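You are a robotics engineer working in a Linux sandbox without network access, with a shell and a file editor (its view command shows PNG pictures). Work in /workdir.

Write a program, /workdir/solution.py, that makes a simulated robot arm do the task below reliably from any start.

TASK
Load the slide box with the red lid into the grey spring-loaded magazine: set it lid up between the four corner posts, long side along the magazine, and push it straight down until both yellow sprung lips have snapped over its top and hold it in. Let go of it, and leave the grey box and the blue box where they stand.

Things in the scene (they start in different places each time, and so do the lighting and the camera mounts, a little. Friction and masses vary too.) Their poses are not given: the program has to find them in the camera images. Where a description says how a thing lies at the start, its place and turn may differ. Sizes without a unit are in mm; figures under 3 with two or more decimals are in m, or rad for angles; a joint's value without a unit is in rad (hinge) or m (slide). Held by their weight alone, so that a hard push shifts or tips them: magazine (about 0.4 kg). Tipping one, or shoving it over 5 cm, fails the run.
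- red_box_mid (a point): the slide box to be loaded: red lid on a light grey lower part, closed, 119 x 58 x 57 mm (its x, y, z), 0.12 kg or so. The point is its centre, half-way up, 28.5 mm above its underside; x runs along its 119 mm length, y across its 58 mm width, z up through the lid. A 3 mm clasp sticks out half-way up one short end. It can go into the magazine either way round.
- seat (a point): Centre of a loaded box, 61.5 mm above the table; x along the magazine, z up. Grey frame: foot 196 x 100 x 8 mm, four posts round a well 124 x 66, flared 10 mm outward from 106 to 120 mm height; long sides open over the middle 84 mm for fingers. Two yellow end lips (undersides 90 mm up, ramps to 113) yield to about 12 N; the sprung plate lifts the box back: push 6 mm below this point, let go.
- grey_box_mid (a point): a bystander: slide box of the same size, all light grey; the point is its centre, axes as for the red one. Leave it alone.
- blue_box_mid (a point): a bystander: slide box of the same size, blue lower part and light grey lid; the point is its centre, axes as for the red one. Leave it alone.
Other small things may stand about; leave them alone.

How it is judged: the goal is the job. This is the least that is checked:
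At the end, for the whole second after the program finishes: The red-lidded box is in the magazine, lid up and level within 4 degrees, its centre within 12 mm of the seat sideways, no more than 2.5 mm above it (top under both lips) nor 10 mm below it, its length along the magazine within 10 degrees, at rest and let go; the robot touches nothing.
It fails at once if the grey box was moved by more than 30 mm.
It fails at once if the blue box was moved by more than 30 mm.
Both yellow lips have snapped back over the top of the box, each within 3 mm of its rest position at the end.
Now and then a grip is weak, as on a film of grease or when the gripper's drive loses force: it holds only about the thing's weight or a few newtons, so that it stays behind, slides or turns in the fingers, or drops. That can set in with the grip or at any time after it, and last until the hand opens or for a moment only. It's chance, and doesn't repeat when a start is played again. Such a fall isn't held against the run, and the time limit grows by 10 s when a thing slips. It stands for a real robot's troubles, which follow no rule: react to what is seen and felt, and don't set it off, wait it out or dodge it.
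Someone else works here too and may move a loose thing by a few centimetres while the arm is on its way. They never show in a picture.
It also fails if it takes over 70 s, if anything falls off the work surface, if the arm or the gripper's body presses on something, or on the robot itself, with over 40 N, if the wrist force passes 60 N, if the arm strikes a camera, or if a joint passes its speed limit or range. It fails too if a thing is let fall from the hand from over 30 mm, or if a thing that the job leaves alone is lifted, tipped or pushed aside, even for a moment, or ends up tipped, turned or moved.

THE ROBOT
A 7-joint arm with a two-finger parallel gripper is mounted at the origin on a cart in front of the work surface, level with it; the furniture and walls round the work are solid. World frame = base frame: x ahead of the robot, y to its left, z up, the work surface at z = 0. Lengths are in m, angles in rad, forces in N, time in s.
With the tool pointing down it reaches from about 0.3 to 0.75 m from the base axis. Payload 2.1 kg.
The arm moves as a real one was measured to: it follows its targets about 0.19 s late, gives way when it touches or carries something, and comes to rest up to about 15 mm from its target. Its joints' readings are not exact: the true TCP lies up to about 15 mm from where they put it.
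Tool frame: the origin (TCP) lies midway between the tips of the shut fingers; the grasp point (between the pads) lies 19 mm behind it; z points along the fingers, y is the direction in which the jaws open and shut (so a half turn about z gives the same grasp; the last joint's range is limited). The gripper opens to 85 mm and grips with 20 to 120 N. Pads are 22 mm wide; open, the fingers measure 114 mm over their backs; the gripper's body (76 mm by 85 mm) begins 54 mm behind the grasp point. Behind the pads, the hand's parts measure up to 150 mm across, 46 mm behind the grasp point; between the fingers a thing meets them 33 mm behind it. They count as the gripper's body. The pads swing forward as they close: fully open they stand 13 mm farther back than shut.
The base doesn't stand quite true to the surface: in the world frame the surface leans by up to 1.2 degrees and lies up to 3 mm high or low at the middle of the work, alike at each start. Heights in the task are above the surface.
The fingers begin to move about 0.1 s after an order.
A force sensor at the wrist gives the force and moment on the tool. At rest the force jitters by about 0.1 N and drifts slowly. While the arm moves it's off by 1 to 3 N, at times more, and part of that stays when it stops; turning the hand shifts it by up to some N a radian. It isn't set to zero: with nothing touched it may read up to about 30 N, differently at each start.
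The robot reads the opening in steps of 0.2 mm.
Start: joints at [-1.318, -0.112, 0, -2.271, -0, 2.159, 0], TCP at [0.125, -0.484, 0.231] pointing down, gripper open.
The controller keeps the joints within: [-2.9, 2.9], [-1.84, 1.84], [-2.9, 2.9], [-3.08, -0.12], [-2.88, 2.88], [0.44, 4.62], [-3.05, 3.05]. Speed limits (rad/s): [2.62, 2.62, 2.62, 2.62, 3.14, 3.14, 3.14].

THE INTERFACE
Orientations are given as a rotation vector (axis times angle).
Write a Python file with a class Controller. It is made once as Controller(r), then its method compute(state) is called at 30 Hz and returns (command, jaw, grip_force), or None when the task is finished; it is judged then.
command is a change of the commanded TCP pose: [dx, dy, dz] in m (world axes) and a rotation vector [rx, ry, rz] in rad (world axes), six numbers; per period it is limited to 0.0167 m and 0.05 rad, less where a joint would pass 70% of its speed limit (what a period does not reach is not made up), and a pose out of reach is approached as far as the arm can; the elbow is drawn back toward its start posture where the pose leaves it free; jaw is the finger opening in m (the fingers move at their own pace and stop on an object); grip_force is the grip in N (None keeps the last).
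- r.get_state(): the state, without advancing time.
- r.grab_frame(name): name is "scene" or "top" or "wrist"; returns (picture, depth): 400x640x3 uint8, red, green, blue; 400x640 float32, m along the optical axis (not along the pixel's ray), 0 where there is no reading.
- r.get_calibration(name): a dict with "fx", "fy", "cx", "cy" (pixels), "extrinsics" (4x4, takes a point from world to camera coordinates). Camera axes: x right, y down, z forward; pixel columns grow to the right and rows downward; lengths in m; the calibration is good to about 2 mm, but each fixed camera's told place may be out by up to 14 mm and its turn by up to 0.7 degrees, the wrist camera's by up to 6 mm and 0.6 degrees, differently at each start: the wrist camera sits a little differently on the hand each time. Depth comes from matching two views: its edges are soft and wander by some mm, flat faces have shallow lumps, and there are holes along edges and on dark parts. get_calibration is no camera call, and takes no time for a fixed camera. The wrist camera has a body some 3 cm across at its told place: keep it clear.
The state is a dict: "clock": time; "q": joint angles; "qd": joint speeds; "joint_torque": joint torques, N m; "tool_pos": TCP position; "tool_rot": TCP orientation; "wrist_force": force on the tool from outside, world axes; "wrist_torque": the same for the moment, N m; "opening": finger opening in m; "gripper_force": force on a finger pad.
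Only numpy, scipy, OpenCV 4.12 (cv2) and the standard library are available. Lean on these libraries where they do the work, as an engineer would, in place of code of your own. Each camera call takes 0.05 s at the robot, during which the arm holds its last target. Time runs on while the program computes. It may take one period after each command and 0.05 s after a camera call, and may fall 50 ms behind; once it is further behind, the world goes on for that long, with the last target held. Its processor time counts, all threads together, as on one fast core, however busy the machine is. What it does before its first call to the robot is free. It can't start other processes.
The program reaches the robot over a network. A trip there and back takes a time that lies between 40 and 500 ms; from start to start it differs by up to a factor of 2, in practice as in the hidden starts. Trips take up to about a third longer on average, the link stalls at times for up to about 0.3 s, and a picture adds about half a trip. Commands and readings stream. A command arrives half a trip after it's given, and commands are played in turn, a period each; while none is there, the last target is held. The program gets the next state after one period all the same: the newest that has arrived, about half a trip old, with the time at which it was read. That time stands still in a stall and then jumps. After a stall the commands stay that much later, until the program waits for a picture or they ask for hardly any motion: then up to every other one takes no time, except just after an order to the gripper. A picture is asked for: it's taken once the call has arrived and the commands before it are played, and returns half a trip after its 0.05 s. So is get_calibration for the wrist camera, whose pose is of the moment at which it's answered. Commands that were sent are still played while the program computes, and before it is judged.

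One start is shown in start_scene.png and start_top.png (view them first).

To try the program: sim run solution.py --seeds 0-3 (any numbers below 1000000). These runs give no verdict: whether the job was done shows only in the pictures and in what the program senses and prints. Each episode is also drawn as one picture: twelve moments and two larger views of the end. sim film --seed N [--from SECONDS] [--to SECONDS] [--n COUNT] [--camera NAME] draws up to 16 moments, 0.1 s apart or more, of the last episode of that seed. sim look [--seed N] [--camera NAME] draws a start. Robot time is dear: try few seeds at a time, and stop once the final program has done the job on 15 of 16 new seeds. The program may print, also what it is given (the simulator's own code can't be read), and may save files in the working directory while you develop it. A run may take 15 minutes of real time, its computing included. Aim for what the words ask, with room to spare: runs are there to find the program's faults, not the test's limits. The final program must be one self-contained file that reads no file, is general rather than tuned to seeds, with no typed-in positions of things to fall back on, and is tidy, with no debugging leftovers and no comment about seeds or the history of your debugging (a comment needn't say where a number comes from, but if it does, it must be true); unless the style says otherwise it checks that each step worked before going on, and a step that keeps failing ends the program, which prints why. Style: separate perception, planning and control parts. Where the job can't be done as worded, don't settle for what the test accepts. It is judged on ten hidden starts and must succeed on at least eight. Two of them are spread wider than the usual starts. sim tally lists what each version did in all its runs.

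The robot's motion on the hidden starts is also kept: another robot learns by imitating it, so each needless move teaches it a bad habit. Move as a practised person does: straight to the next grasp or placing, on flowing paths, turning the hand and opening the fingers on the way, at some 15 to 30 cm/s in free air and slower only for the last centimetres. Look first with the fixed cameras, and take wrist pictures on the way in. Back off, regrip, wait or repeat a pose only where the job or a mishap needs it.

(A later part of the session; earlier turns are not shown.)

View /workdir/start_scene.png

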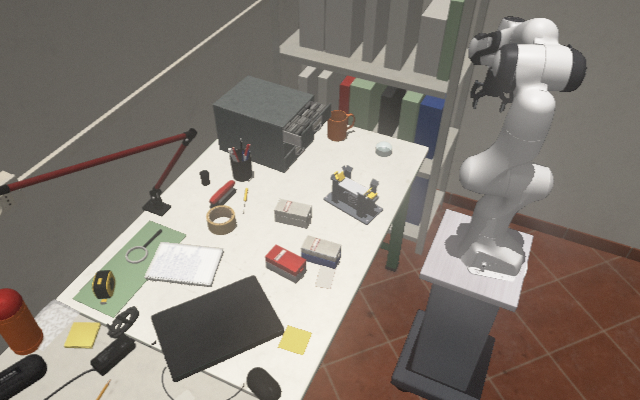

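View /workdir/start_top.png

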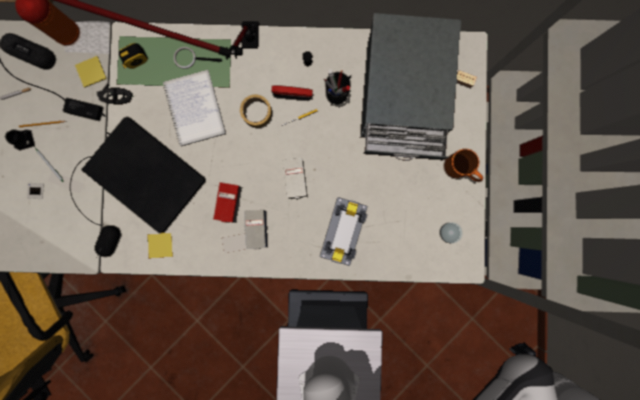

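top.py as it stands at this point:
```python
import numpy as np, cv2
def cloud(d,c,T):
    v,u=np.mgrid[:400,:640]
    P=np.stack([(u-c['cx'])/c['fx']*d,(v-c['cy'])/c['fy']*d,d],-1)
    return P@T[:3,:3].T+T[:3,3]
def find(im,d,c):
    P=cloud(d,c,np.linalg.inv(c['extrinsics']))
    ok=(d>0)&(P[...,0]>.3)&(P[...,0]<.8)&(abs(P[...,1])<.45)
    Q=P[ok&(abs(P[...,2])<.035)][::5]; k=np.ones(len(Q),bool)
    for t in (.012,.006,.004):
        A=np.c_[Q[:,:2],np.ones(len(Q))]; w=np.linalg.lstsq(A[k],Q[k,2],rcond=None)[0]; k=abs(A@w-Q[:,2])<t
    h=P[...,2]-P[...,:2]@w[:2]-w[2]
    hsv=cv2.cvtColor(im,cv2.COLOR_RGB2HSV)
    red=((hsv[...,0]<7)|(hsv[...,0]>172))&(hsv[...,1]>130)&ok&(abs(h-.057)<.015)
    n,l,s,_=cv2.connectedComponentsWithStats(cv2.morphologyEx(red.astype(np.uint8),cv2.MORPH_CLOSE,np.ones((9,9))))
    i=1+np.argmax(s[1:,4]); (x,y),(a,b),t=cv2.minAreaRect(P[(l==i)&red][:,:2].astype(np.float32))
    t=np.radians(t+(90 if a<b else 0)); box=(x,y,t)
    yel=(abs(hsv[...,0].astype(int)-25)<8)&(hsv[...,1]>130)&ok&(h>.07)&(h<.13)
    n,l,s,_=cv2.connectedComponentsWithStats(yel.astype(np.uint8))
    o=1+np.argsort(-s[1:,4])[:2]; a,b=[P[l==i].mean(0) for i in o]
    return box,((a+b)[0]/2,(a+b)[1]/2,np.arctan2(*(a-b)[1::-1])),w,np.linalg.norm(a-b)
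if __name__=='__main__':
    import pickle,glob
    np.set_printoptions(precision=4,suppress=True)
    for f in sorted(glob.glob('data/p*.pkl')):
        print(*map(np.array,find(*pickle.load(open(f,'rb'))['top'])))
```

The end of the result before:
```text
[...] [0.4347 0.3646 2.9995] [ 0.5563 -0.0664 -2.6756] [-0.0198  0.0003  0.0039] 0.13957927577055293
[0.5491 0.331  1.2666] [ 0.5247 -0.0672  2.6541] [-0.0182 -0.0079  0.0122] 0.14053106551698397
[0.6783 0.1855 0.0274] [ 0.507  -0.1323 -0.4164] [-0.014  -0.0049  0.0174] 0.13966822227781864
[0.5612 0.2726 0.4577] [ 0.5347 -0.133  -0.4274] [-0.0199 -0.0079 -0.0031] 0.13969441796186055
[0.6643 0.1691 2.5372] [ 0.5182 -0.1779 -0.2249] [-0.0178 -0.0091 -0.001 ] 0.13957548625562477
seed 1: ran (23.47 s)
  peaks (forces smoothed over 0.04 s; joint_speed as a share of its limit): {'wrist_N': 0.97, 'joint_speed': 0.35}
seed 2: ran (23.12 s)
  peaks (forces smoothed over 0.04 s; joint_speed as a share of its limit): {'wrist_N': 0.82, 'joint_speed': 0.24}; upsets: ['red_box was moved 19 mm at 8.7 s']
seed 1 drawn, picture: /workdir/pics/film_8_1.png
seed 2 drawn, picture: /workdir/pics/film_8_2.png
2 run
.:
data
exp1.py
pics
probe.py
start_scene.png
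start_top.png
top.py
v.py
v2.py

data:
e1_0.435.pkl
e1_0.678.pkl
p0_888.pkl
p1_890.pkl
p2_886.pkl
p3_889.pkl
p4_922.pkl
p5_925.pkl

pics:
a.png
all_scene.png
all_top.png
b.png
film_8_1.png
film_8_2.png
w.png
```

```bash
cd /workdir; cat > v3.py <<'E'
import pickle,sys,cv2,numpy as np
from scipy.spatial.transform import Rotation as Rot
np.set_printoptions(precision=1,suppress=True,linewidth=200)
log,pics,info=pickle.load(open(sys.argv[1],'rb'))
rows=[]
for n,(im,d),a,b,k in pics:
    h=cv2.applyColorMap(np.clip((d-.08)/.32*255,0,255).astype(np.uint8),cv2.COLORMAP_TURBO); h[d==0]=0
    rows.append(np.hstack([im[...,::-1],h])); print(k,a['clock'],b['clock'],(b['tool_pos']-a['tool_pos'])*1e3)
cv2.imwrite('pics/a.png',np.vstack(rows[1:3]+rows[4:6]));cv2.imwrite('pics/b.png',rows[-1])
for i,(st,p,r) in enumerate(log):
    if i%5==0: print(i,'%.2f'%st['clock'],p*1e3,(st['tool_pos']-p)*1e3,np.degrees((Rot.from_rotvec(st['tool_rot'])*Rot.from_rotvec(r).inv()).as_rotvec()),st['wrist_force'],'%.1f'%(st['opening']*1e3))
E
python3 v3.py data/e1_0.435.pkl
```

View /workdir/pics/a.png

View /workdir/pics/film_8_1.png

```text
75 3.1417 3.6417 [ 44.4  54.6 -10.6]
99 4.4417 4.9417 [ 0.2 -0.6 -0.3]
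153 6.7333 7.2333 [-0.1 -0.8 -0.4]
213 9.2333 9.7417 [-16.2  66.4  -1.8]
237 10.5417 11.0417 [ 0.9 -0.6 -0.4]
291 12.8417 13.325 [ 0.6 -0.6 -0.4]
537 21.5333 22.0333 [ 0. -0. -0.]
0 0.00 [ 125.1 -483.1  230.5] [-0.2 -0.1 -0. ] [ 0.   0.  -0.1] [ 1.1 -7.  -3.2] 85.5
5 0.81 [ 133.  -478.4  231.2] [-8.2 -4.9 -0.7] [ 0.   0.  -1.9] [ 1.1 -7.  -3.1] 85.5
10 0.97 [ 151.  -467.2  232.6] [-26.1 -16.   -2. ] [ 0.   0.  -5.9] [ 1.  -7.1 -3.3] 85.5
15 1.14 [ 177.3 -450.   234.2] [-52.3 -33.2  -3.7] [  0.   0. -12.] [ 0.5 -7.2 -3.3] 85.1
20 1.31 [ 210.3 -426.8  235.8] [-79.2 -54.3  -5.8] [  0.1   0.1 -18.4] [ 0.2 -6.8 -2.3] 85.1
25 1.48 [ 248.2 -397.8  236.7] [-99.7 -76.1  -8.3] [  0.2   0.3 -23.6] [ 1.  -6.8 -3. ] 85.1
30 1.64 [ 289.4 -363.6  236.8] [-113.8  -95.9   -8.4] [  0.1   0.5 -27.5] [-0.  -6.  -3.6] 85.1
35 1.80 [ 332.3 -324.8  235.7] [-124.9 -114.4   -5.5] [ -0.2   0.7 -30.6] [ 0.2 -6.4 -2.2] 85.1
40 1.98 [ 375.3 -282.6  233.4] [-127.1 -126.5   -1.4] [ -0.4   0.6 -31.8] [ 1.1 -6.5 -2.8] 85.1
45 2.14 [ 416.9 -238.6  230. ] [-126.8 -135.4    2.7] [ -0.5   0.5 -32.3] [ 1.3 -5.2 -3.5] 85.1
50 2.31 [ 455.5 -194.7  225.9] [-122.7 -139.1    6.4] [ -0.5   0.5 -31.6] [ 2.5 -6.6 -2.3] 85.1
55 2.48 [ 489.8 -153.3  221.3] [-117.3 -135.2   10.1] [ -0.6   0.6 -29.8] [ 1.9 -6.5 -3.6] 85.1
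60 2.63 [ 518.4 -117.1  216.8] [-112.8 -126.1   13.1] [ -0.9   0.8 -27.4] [ 1.6 -5.7 -2.5] 85.1
65 2.81 [539.9 -88.7 213.1] [ -96.8 -106.3   14.4] [ -0.8   0.5 -22.9] [ 1.2 -6.  -2. ] 85.1
70 2.98 [552.9 -71.1 210.7] [-76.  -80.6  12.7] [ -0.1   0.3 -18. ] [ 0.5 -5.4 -3.5] 85.1
75 3.14 [556.3 -66.4 210. ] [-51.1 -48.9   8.5] [  0.2   0.3 -11.7] [ 1.5 -5.2 -2.9] 85.1
80 3.80 [556.3 -66.4 210. ] [-5.6  4.5 -2.3] [ 0.7  0.4 -1.1] [ 1.4 -5.2 -3.4] 85.1
85 3.98 [556.3 -66.4 210. ] [-5.5  3.1 -1.9] [ 0.7  0.3 -1.1] [ 1.  -5.2 -3.2] 85.1
90 4.14 [556.3 -66.4 210. ] [-5.4  2.9 -2. ] [ 0.6  0.3 -1. ] [ 1.1 -5.  -3.2] 85.1
95 4.31 [556.3 -66.4 210. ] [-5.4  2.4 -2.1] [ 0.6  0.3 -1. ] [ 1.1 -5.3 -3.3] 85.1
100 4.97 [556.3 -66.4 209.2] [-5.2  1.6 -1.8] [ 0.3  0.4 -0.9] [ 1.  -5.4 -3.1] 85.1
105 5.14 [556.3 -66.4 201.7] [-5.2  1.6  5.7] [ 0.2  0.4 -0.9] [ 1.1 -5.4 -3. ] 85.1
110 5.31 [556.3 -66.4 188.9] [-5.2  1.5 18.6] [ 0.2  0.4 -0.9] [ 1.  -5.2 -3. ] 85.1
115 5.47 [556.3 -66.4 174. ] [-5.2  1.3 33.2] [ 0.2  0.4 -0.9] [ 0.9 -5.3 -2.9] 85.1
120 5.63 [556.3 -66.4 160.5] [-5.2  1.3 43.8] [ 0.3  0.6 -0.9] [ 1.1 -5.1 -2.6] 85.1
125 5.80 [556.3 -66.4 151.7] [-3.2  1.8 42.6] [ 0.5  0.6 -0.9] [ 1.4 -5.5 -2.8] 85.1
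130 5.97 [556.3 -66.4 150. ] [-2.7  2.3 27.6] [ 0.7  0.6 -0.9] [ 0.3 -5.6 -3.2] 85.1
135 6.14 [556.3 -66.4 150. ] [-2.8  2.6 12.4] [ 0.9  0.7 -0.9] [ 1.2 -5.1 -3.3] 85.1
140 6.31 [556.3 -66.4 150. ] [-2.8  2.7  2.2] [ 1.   0.8 -0.8] [ 1.1 -5.4 -3.6] 85.1
145 6.47 [556.3 -66.4 150. ] [-2.7  2.6 -0.8] [ 0.9  0.9 -0.8] [ 1.3 -5.4 -3.3] 85.1
150 6.64 [556.3 -66.4 150. ] [-2.5  2.4 -0.9] [ 0.8  0.8 -0.8] [ 1.2 -5.4 -2.9] 85.1
155 7.30 [555.4 -63.3 150.1] [-1.6 -1.6 -1.5] [ 0.5  0.9 -0.6] [ 1.2 -5.4 -3.1] 85.1
160 7.47 [550.4 -45.5 150.5] [  3.4 -19.4  -1.9] [0.5 0.9 0.9] [ 1.3 -5.5 -2.8] 85.1
165 7.63 [541.7 -14.5 151.2] [ 12.2 -50.5  -2.6] [0.5 0.9 3.4] [ 1.2 -5.3 -3. ] 85.1
170 7.80 [530.   26.7 152.2] [ 23.9 -89.6  -3.7] [0.5 0.9 6.9] [ 1.  -6.3 -2.2] 85.1
175 7.97 [516.4  75.  153.3] [  36.4 -124.    -7. ] [ 0.5  1.  10.1] [ 2.1 -6.3 -2.9] 85.1
180 8.13 [501.6 127.6 154.5] [  45.7 -148.3  -10. ] [ 0.4  1.2 12.3] [ 2.  -6.1 -3.2] 85.1
185 8.30 [486.4 181.3 155.7] [  50.7 -160.9  -10.4] [ 0.2  1.3 13.6] [ 0.8 -5.2 -2.5] 85.1
190 8.47 [471.8 233.3 157. ] [  51.4 -163.1   -9.3] [-0.   1.3 14.2] [ 1.7 -5.9 -3.6] 85.1
195 8.63 [458.5 280.4 158. ] [  48.5 -157.    -8.1] [-0.2  1.2 13.9] [ 1.3 -5.3 -3.2] 85.1
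200 8.80 [447.3 319.8 159. ] [  42.4 -142.3   -7.2] [-0.3  1.  12.8] [ 2.1 -6.1 -3.1] 85.1
205 8.97 [439.3 348.4 159.6] [  30.4 -120.5   -6.7] [-0.2  0.9 10.8] [ 1.1 -6.2 -3.7] 85.1
210 9.12 [435.1 363.2 160. ] [ 18.5 -91.3  -2.8] [0.1 0.3 8.2] [ 0.8 -5.3 -2.4] 85.1
215 9.81 [434.7 364.6 160. ] [-4.8  0.8 -2.6] [ 1.  -0.1  0.5] [ 1.4 -5.9 -2.8] 85.1
220 9.97 [434.7 364.6 160. ] [-2.9 -1.1 -2.6] [ 1.  -0.1  0.3] [ 1.3 -6.  -3.4] 85.1
225 10.14 [434.7 364.6 160. ] [-2.6 -1.3 -2.5] [ 1.  -0.1  0.2] [ 1.3 -6.  -3.2] 85.1
230 10.31 [434.7 364.6 160. ] [-2.2 -1.7 -2.7] [ 0.9 -0.1  0.2] [ 1.5 -6.  -3.3] 85.1
235 10.47 [434.7 364.6 160. ] [-1.9 -2.1 -2.9] [ 0.8 -0.2  0.2] [ 1.5 -5.9 -3.2] 85.1
240 11.14 [434.7 364.6 157.1] [-0.8 -2.6 -0.5] [ 0.4 -0.5  0.2] [ 1.7 -5.7 -3.2] 85.1
245 11.31 [434.7 364.6 147. ] [-0.8 -2.7  9.6] [ 0.4 -0.5  0.2] [ 1.6 -5.8 -3.2] 85.1
250 11.47 [434.7 364.6 133. ] [-0.7 -2.8 23.6] [ 0.4 -0.5  0.2] [ 1.9 -5.9 -3.2] 85.1
255 11.64 [434.7 364.6 118.3] [-0.7 -3.3 37.3] [ 0.3 -0.5  0.2] [ 1.6 -6.1 -2.9] 85.1
260 11.81 [434.7 364.6 106.2] [-2.3 -4.5 43. ] [-0.1  0.   0.2] [ 1.4 -5.8 -2.8] 85.1
265 11.97 [434.7 364.6 100.2] [-3.2 -4.7 37.8] [-0.4  0.6  0.2] [ 2.  -6.5 -2.7] 85.1
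270 12.14 [434.7 364.6 100. ] [-2.7 -3.7 21.8] [-0.3  0.8  0.2] [ 1.7 -5.4 -3.3] 85.1
275 12.31 [434.7 364.6 100. ] [-2.8 -3.4  7.8] [-0.3  1.   0.1] [ 1.8 -5.9 -3.3] 85.1
280 12.47 [434.7 364.6 100. ] [-2.8 -3.4 -0.1] [-0.4  1.1  0.1] [ 1.4 -5.8 -3.2] 85.1
285 12.63 [434.7 364.6 100. ] [-2.5 -3.4 -1.3] [-0.4  1.   0.1] [ 1.4 -5.6 -2.5] 85.1
290 12.81 [434.7 364.6 100. ] [-2.3 -3.5 -1.4] [-0.5  0.9  0.2] [ 1.3 -5.6 -2.7] 85.1
295 13.47 [437.3 364.6 100. ] [-4.2 -4.2 -1.8] [-0.8  0.7  0.2] [ 1.5 -5.8 -2.7] 85.1
300 13.62 [442.1 364.6 100. ] [-9.  -4.3 -1.8] [-0.8  0.7  0.2] [ 1.7 -5.7 -2.8] 85.1
305 13.79 [444.7 364.6 100. ] [-11.4  -4.4  -1.8] [-0.8  0.7  0.2] [ 1.6 -5.7 -3. ] 85.1
310 13.96 [444.7 364.6 100. ] [-10.4  -5.4  -1.9] [-0.9  0.6  0.1] [ 1.2 -5.4 -3.1] 85.1
315 14.13 [444.7 364.6 100. ] [-7.5 -7.1 -1. ] [-0.9  0.4 -0.2] [ 1.4 -5.8 -3.2] 85.1
320 14.30 [444.7 364.6 100. ] [-4.5 -7.6  0.1] [-0.8  0.2 -0.4] [ 1.5 -5.9 -3.1] 85.1
325 14.47 [444.7 364.6 100. ] [-4.  -7.6  0. ] [-0.9  0.1 -0.4] [ 1.2 -5.7 -3.4] 85.1
330 14.63 [444.7 366.3 100. ] [-4.2 -9.3 -0.2] [-1.   0.1 -0.3] [ 1.4 -5.9 -3.3] 85.1
335 14.79 [444.7 371.1 100. ] [ -4.1 -14.1  -0.3] [-1.   0.1 -0.3] [ 1.4 -5.9 -3.2] 85.1
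340 14.97 [444.7 374.5 100. ] [ -3.9 -17.6  -0.3] [-1.1  0.  -0.3] [ 1.3 -5.8 -3.2] 85.1
345 15.13 [444.7 374.6 100. ] [ -3.7 -16.6  -0. ] [-1.1 -0.  -0.2] [ 1.3 -6.3 -2.9] 85.1
350 15.30 [444.7 374.6 100. ] [ -3.5 -12.4   0.2] [-0.9 -0.1  0. ] [ 1.2 -5.7 -3.5] 85.1
355 15.47 [444.7 374.6 100. ] [-3.4 -8.1 -0.1] [-0.8 -0.2  0.2] [ 1.5 -6.1 -3.1] 85.1
360 15.63 [444.7 374.6 100. ] [-3.1 -7.  -0.6] [-0.8 -0.2  0.3] [ 1.4 -6.1 -3.5] 85.1
365 15.79 [444.7 374.6 101. ] [-2.7 -7.4 -1.8] [-0.8 -0.2  0.2] [ 1.5 -6.  -3.3] 85.1
370 15.97 [444.7 374.6 105.5] [-2.6 -7.5 -6.2] [-0.8 -0.2  0.1] [ 1.2 -5.9 -3.3] 85.1
375 16.13 [444.7 374.6 109.5] [ -2.6  -7.4 -10.3] [-0.8 -0.2  0.1] [ 1.1 -6.  -3.4] 85.1
380 16.29 [444.7 374.6 110. ] [ -2.3  -7.  -10.4] [-0.8 -0.3  0. ] [ 1.2 -5.9 -3.2] 85.1
385 16.46 [444.7 374.6 110. ] [-0.8 -5.7 -8.8] [-0.7 -0.4 -0. ] [ 1.3 -6.  -3.4] 85.1
390 16.63 [444.7 374.6 110. ] [ 1.2 -3.9 -6.7] [-0.5 -0.6 -0.1] [ 1.5 -5.7 -3.2] 85.1
395 16.80 [444.7 374.6 110. ] [ 1.8 -3.4 -6. ] [-0.4 -0.7 -0.1] [ 1.2 -6.  -3.1] 85.1
400 16.97 [444.2 374.6 110. ] [ 2.3 -3.4 -6. ] [-0.4 -0.7 -0.1] [ 1.3 -6.  -3. ] 85.1
405 17.13 [440.2 374.6 110. ] [ 6.3 -3.4 -6.1] [-0.4 -0.7 -0.1] [ 1.1 -6.  -3. ] 85.1
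410 17.29 [435.7 374.6 110. ] [10.7 -3.4 -6.1] [-0.4 -0.7 -0.2] [ 1.3 -6.  -3.1] 85.1
415 17.46 [434.7 374.6 110. ] [11.7 -3.2 -6.1] [-0.4 -0.7 -0.2] [ 1.4 -6.1 -2.9] 85.1
420 17.63 [434.7 374.6 110. ] [10.3 -1.6 -6.1] [-0.4 -0.7 -0. ] [ 1.4 -6.  -3.2] 85.1
425 17.80 [434.7 374.6 110. ] [ 7.9  0.6 -6.4] [-0.4 -0.6  0.2] [ 1.4 -5.6 -3. ] 85.1
430 17.97 [434.7 374.6 110. ] [ 6.4  1.2 -7. ] [-0.4 -0.6  0.3] [ 1.6 -5.6 -3.1] 85.1
435 18.13 [434.7 374.5 110. ] [ 6.5  1.  -7. ] [-0.4 -0.6  0.3] [ 1.5 -5.8 -3. ] 85.1
440 18.29 [434.7 371.1 110. ] [ 6.7  4.1 -7. ] [-0.5 -0.6  0.3] [ 1.6 -6.1 -3.1] 85.1
445 18.47 [434.7 366.3 110. ] [ 6.8  8.9 -6.9] [-0.5 -0.6  0.2] [ 1.5 -6.1 -2.8] 85.1
450 18.63 [434.7 364.6 110. ] [ 6.6 10.5 -6.9] [-0.5 -0.6  0.2] [ 1.6 -5.8 -3. ] 85.1
455 18.80 [434.7 364.6 110. ] [ 6.5  7.9 -7.2] [-0.6 -0.5  0.1] [ 1.7 -5.8 -3.2] 85.1
460 18.97 [434.7 364.6 110. ] [ 6.2  3.4 -7.1] [-0.7 -0.5 -0.2] [ 1.6 -6.1 -3.2] 85.1
465 19.12 [434.7 364.6 110. ] [ 5.7  0.7 -6.7] [-0.8 -0.5 -0.4] [ 1.3 -6.4 -3.4] 85.1
470 19.30 [434.7 364.6 110. ] [ 5.4  0.2 -6.3] [-0.8 -0.5 -0.4] [ 1.5 -6.  -3.2] 85.1
475 19.47 [434.7 364.6 107.4] [ 5.3  0.2 -3.7] [-0.8 -0.4 -0.4] [ 1.6 -6.1 -3.1] 85.1
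480 19.63 [434.7 364.6 102.6] [5.3 0.2 1. ] [-0.8 -0.4 -0.4] [ 1.6 -6.1 -3.3] 85.1
485 19.80 [434.7 364.6 100. ] [5.3 0.2 3.6] [-0.8 -0.4 -0.4] [ 1.8 -6.2 -3.1] 85.1
490 19.97 [434.7 364.6 100. ] [ 4.4 -0.6  2.7] [-0.9 -0.3 -0.4] [ 1.7 -5.8 -3. ] 85.1
495 20.13 [434.7 364.6 100. ] [ 2.4 -2.4  0.6] [-1.1 -0.1 -0.4] [ 1.3 -5.7 -3. ] 85.1
500 20.29 [434.7 364.6 100. ] [ 1.  -3.6 -0.9] [-1.2  0.1 -0.4] [ 1.5 -5.8 -3.4] 85.1
505 20.47 [434.7 364.6 100. ] [ 0.8 -3.9 -1.1] [-1.2  0.1 -0.4] [ 1.5 -5.8 -3.4] 85.1
510 20.63 [434.7 364.6 100. ] [ 0.8 -3.9 -1.1] [-1.2  0.1 -0.4] [ 1.6 -5.9 -3.3] 85.1
515 20.80 [434.7 364.6 100. ] [ 0.9 -4.  -1.1] [-1.2  0.1 -0.5] [ 1.6 -6.  -3.3] 85.1
520 20.96 [434.7 364.6 100. ] [ 0.9 -4.  -1.1] [-1.2  0.1 -0.5] [ 1.6 -5.9 -3.5] 82.6
525 21.12 [434.7 364.6 100. ] [ 0.9 -4.  -1.1] [-1.2  0.1 -0.5] [ 1.6 -5.9 -3.3] 59.9
530 21.29 [434.7 364.6 100. ] [ 0.9 -4.  -1.1] [-1.2  0.1 -0.5] [ 1.7 -5.9 -3.2] 58.0
535 21.47 [434.7 364.6 100. ] [ 0.8 -4.  -1.2] [-1.2  0.1 -0.5] [ 1.6 -6.  -3.3] 58.0
```

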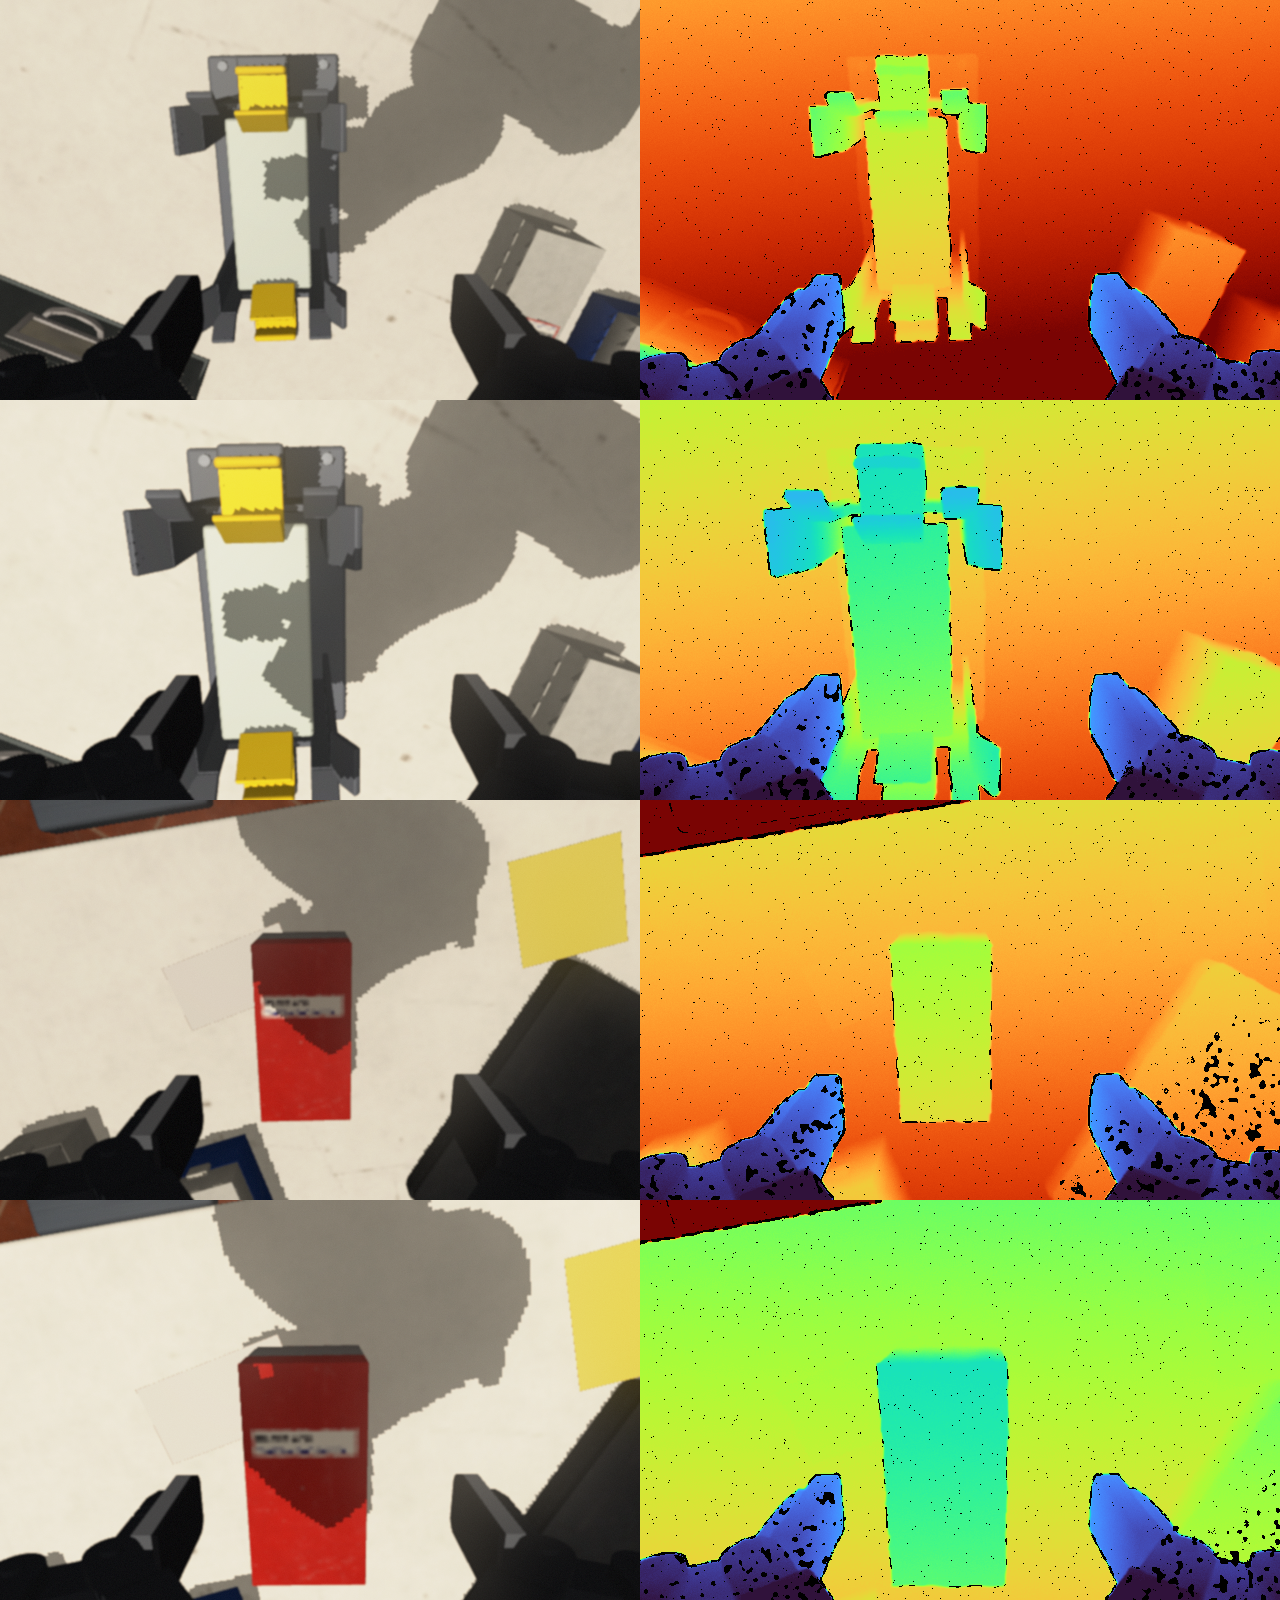

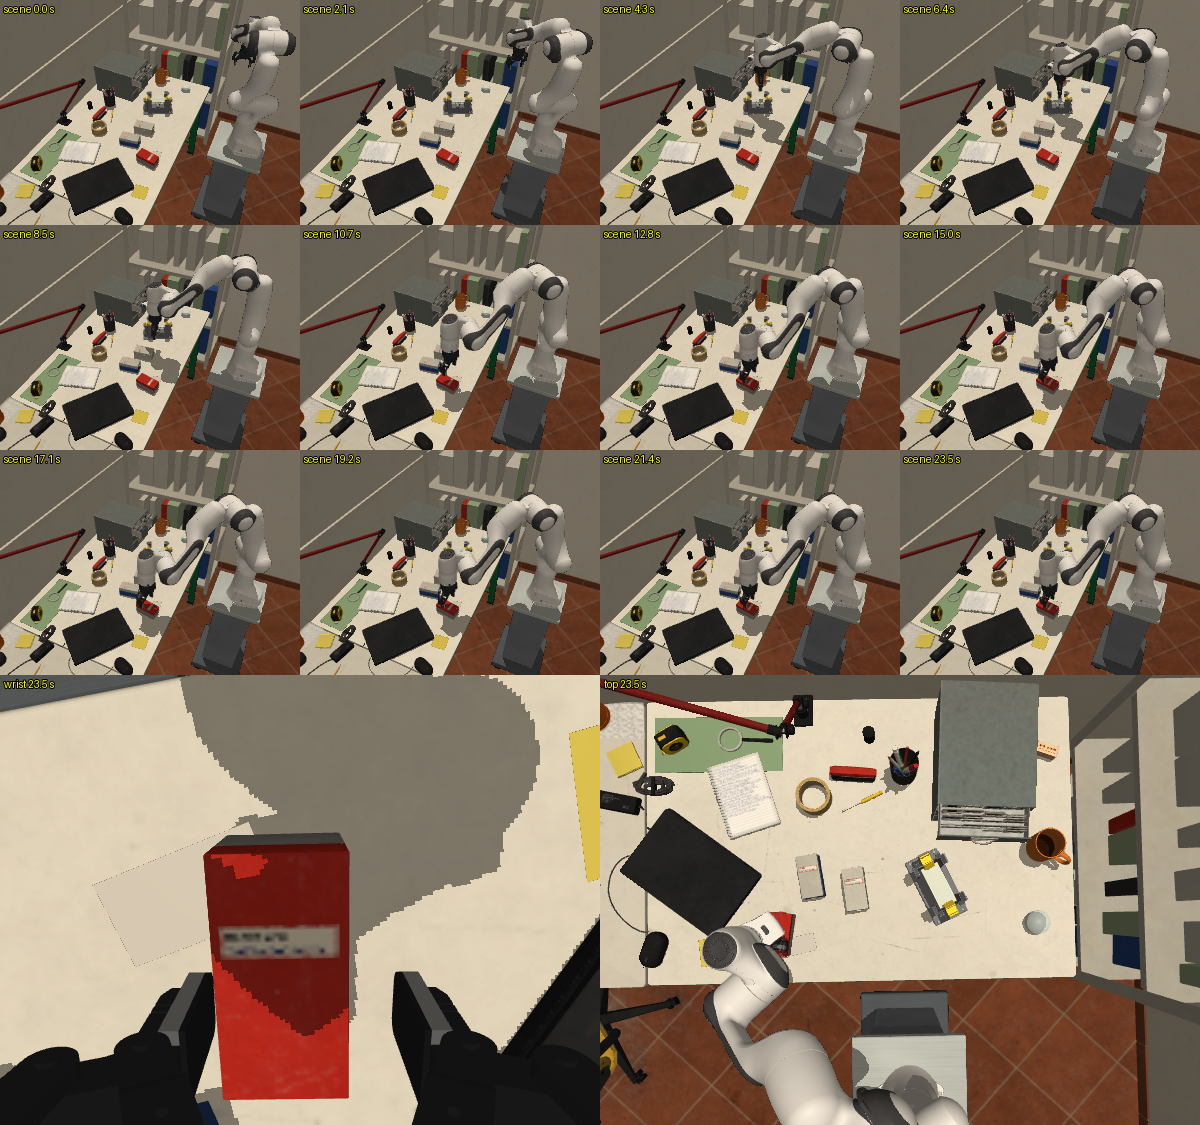

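```bash
cd /workdir; cat > v4.py <<'E'
import pickle,sys,cv2,numpy as np
from scipy.spatial.transform import Rotation as Rot
from top import cloud
np.set_printoptions(precision=4,suppress=True,linewidth=200)
def pose(st):
    T=np.eye(4);T[:3,:3]=Rot.from_rotvec(st['tool_rot']).as_matrix();T[:3,3]=st['tool_pos'];return T
out=[];fo=[]
for f in ('data/e1_0.435.pkl','data/e1_0.678.pkl'):
    log,pics,info=pickle.load(open(f,'rb'))
    c=info['cal'];X=np.linalg.inv(pose(info['st']))@np.linalg.inv(c['extrinsics'])
    print(info['box'],info['mag'],info['w'])
    for j,(n,(im,d),a,b,k) in enumerate(pics):
        T=pose(b)@X;P=cloud(d,c,T)
        Q=P[(d>0)&(abs(P[...,2])<.03)][::20];kk=np.ones(len(Q),bool)
        for t in (.008,.004,.002,.002):
            A=np.c_[Q[:,:2]-b['tool_pos'][:2],np.ones(len(Q))]; w=np.linalg.lstsq(A[kk],Q[kk,2],rcond=None)[0]; kk=abs(A@w-Q[:,2])<t
        nrm=np.r_[-w[:2],1];nrm/=np.linalg.norm(nrm);o=np.r_[b['tool_pos'][:2],w[2]]
        ex=pose(b)[:3,0]; ex=ex-nrm*(ex@nrm);ex/=np.linalg.norm(ex)
        L=(P-o)@np.array([ex,np.cross(nrm,ex),nrm]).T
        hsv=cv2.cvtColor(im,cv2.COLOR_RGB2HSV)
        red=((hsv[...,0]<7)|(hsv[...,0]>172))&(hsv[...,1]>130)&(d>0)&(abs(L[...,2]-.057)<.01)
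        print(j,'plane',w,np.std((A@w-Q[:,2])[kk]),'q',b['q'])
        if j>2:
            r=cv2.minAreaRect(L[red][:,:2].astype(np.float32));print('  red',np.median(L[red][:,2]),r,o+r[0][0]*ex+r[0][1]*np.cross(nrm,ex))
        if j in(1,2):
            m=(d>0);S=L[m];col=im[m][:,::-1]
            if j==2:
                yel=(abs(hsv[...,0].astype(int)-25)<8)&(hsv[...,1]>130)&m
                cy=np.median(L[yel][:,1])
                A=np.zeros((600,960,3),np.uint8);B=A.copy();C=np.full((560,960,3),60,np.uint8);D=C.copy()
                oo=np.argsort(S[:,2]);S=S[oo];col=col[oo]
                for s,cc in zip(S,col):
                    if abs(s[0])<.12 and abs(s[1]-cy)<.075:
                        p=(int(480+s[0]*4000),int(300-(s[1]-cy)*4000))
                        cv2.circle(A,p,2,cc.tolist(),-1); cv2.circle(B,p,2,cv2.applyColorMap(np.uint8([[np.clip((s[2]-.06)/.07*255,0,255)]]),cv2.COLORMAP_TURBO)[0,0].tolist(),-1)
                        if abs(s[1]-cy)<.008: cv2.circle(C,(p[0],int(540-s[2]*4000)),1,cc.tolist(),-1)
                        if s[0]<-.02: cv2.circle(D,(int(480+(s[1]-cy)*4000),int(540-s[2]*4000)),0,(np.int32(cc)+80).tolist(),-1)
                if not out: out=np.vstack([np.hstack([A,B]),np.hstack([C,D])])[None].tolist() and [np.vstack([np.hstack([A,B]),np.hstack([C,D])])]
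        if j in (3,5,6):
            F=cloud(d,c,X);m=(d>0)&(F[...,2]<.0)&(F[...,2]>-.06)
            for sg in (1,-1):
                G=F[m&(F[...,1]*sg>0)&(abs(F[...,1])<.07)]
                tip=np.percentile(G[:,2],99);H=G[(G[:,2]>tip-.02)&(G[:,2]<tip-.004)]
                print('   finger',len(H),'tip %.4f'%tip,'x',np.percentile(H[:,0],[2,50,98]),'y',np.percentile(H[:,1],[2,50,98]))
cv2.imwrite('pics/a.png',out[0])
E
python3 v4.py
```

View /workdir/pics/a.png

```text
(0.43469536304473877, 0.364593505859375, np.float64(2.9994566835770105)) (np.float64(0.55631110935227), np.float64(-0.06639771791441179), np.float64(-2.6755866998575497)) [-0.0198  0.0003  0.0039]
0 plane [ 0.0036 -0.0246 -0.0003] 0.0007286450807302825 q [-0.498   0.0792  0.39   -2.1096 -0.0241  2.175  -0.5384]
1 plane [ 0.0027 -0.0293  0.0023] 0.0007250107492968106 q [-0.4102  0.0827  0.2966 -2.1034 -0.0247  2.175  -0.5506]
2 plane [ 0.0035 -0.0277  0.0024] 0.0006905283924495752 q [-0.2726  0.1758  0.1568 -2.1417 -0.0277  2.299  -0.5511]
3 plane [ 0.0036 -0.0089 -0.0003] 0.0007576997514390254 q [ 0.388   0.1666  0.3192 -2.144  -0.0542  2.3144  0.8701]
  red 0.056921888852774986 ((0.024781767278909683, -0.007622703909873962), (0.05938603729009628, 0.11982742697000504), 89.3618392944336) [ 0.4528  0.3546 -0.0001]
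   finger 1583 tip -0.0114 x [-0.0098 -0.0045  0.0122] y [0.0464 0.047  0.0607]
   finger 1744 tip -0.0118 x [-0.01   -0.0051  0.0124] y [-0.0518 -0.0387 -0.0381]
4 plane [ 0.0093 -0.0123  0.001 ] 0.0007587914974901364 q [ 0.4598  0.1692  0.2404 -2.1379 -0.0542  2.3126  0.8713]
  red 0.056924416929588044 ((0.02573426067829132, -0.017383141443133354), (0.11997903883457184, 0.059206150472164154), 0.9164015650749207) [0.4569 0.3412 0.0014]
5 plane [ 0.0081 -0.0106  0.001 ] 0.0007283950304384611 q [ 0.574   0.2777  0.1226 -2.1464 -0.0542  2.4033  0.8713]
  red 0.056941361215249925 ((0.025679685175418854, -0.014775235205888748), (0.1225387454032898, 0.05964929983019829), 0.43341147899627686) [0.4564 0.3422 0.0014]
   finger 1416 tip -0.0096 x [-0.0098 -0.0039  0.0125] y [0.0463 0.047  0.0612]
   finger 1637 tip -0.0096 x [-0.01   -0.0041  0.0132] y [-0.054  -0.0386 -0.038 ]
6 plane [ 0.0066 -0.0093  0.0013] 0.0007278358622630232 q [ 0.675   0.2781  0.0217 -2.1416 -0.0317  2.4042  0.8696]
  red 0.05692644281636198 ((0.023005206137895584, -0.015257686376571655), (0.12174904346466064, 0.05994701012969017), 1.585681676864624) [0.456  0.342  0.0016]
   finger 1345 tip -0.0072 x [-0.0099 -0.0055  0.0136] y [0.0329 0.034  0.0472]
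   finger 1513 tip -0.0074 x [-0.0101 -0.0054  0.0124] y [-0.0407 -0.0258 -0.0248]
(0.6783496737480164, 0.18547996878623962, np.float64(0.027359477793846256)) (np.float64(0.5069822552013391), np.float64(-0.13228841801784963), np.float64(-0.41635028551394754)) [-0.014  -0.0049  0.0174]
0 plane [-0.0038 -0.0231  0.001 ] 0.0007287209352270968 q [-0.628  -0.0326  0.3725 -2.236   0.027   2.193   0.1413]
1 plane [-0.0023 -0.024   0.0029] 0.0007332397144415396 q [-0.5441 -0.0297  0.286  -2.2328  0.0237  2.193   0.1413]
2 plane [-0.0015 -0.023   0.0027] 0.0006983770016826321 q [-0.4113  0.0769  0.1552 -2.2732 -0.0008  2.3329  0.1551]
3 plane [ 0.0058 -0.0164 -0.0025] 0.0007083743526955868 q [ 0.0985  0.5557  0.2074 -1.5549 -0.1081  2.1105  0.3044]
  red 0.05686032305403562 ((-0.0003648623824119568, -0.027158714830875397), (0.20512384176254272, 0.09519557654857635), 25.197290420532227) [ 0.6734  0.161  -0.0021]
   finger 1263 tip -0.0091 x [-0.0082 -0.0034  0.0135] y [0.0415 0.0423 0.0559]
   finger 1743 tip -0.0108 x [-0.0079 -0.0025  0.0152] y [-0.0565 -0.0432 -0.0425]
4 plane [ 0.0069 -0.0198 -0.0013] 0.0007010339852699794 q [ 0.1431  0.5627  0.1524 -1.5393 -0.1074  2.1053  0.3043]
  red 0.05686893899096703 ((-0.011192888021469116, -0.030768707394599915), (0.20368583500385284, 0.09672543406486511), 24.07762908935547) [ 0.6671  0.1512 -0.0008]
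5 plane [ 0.0053 -0.015  -0.0014] 0.0006570758053961913 q [ 0.2067  0.6465  0.0736 -1.5469 -0.0674  2.176   0.2866]
  red 0.05688924044347357 ((-0.011347539722919464, -0.0312960147857666), (0.20741617679595947, 0.10135545581579208), 27.956317901611328) [ 0.6651  0.1505 -0.001 ]
   finger 1307 tip -0.0087 x [-0.0082 -0.0033  0.0149] y [0.0415 0.0423 0.0564]
   finger 1578 tip -0.0103 x [-0.0079 -0.0027  0.0172] y [-0.0586 -0.0433 -0.0425]
6 plane [ 0.0052 -0.0149 -0.0012] 0.0006558791327760224 q [ 0.2587  0.6526  0.013  -1.5359 -0.028   2.1761  0.2661]
  red 0.05689835577704228 ((-0.012952104210853577, -0.032295167446136475), (0.20947781205177307, 0.10164253413677216), 28.10251808166504) [ 0.6661  0.1512 -0.0008]
   finger 1297 tip -0.0058 x [-0.0081 -0.004   0.0155] y [0.028  0.0304 0.0445]
   finger 1502 tip -0.0064 x [-0.0078 -0.0035  0.0163] y [-0.0453 -0.0302 -0.0293]
```

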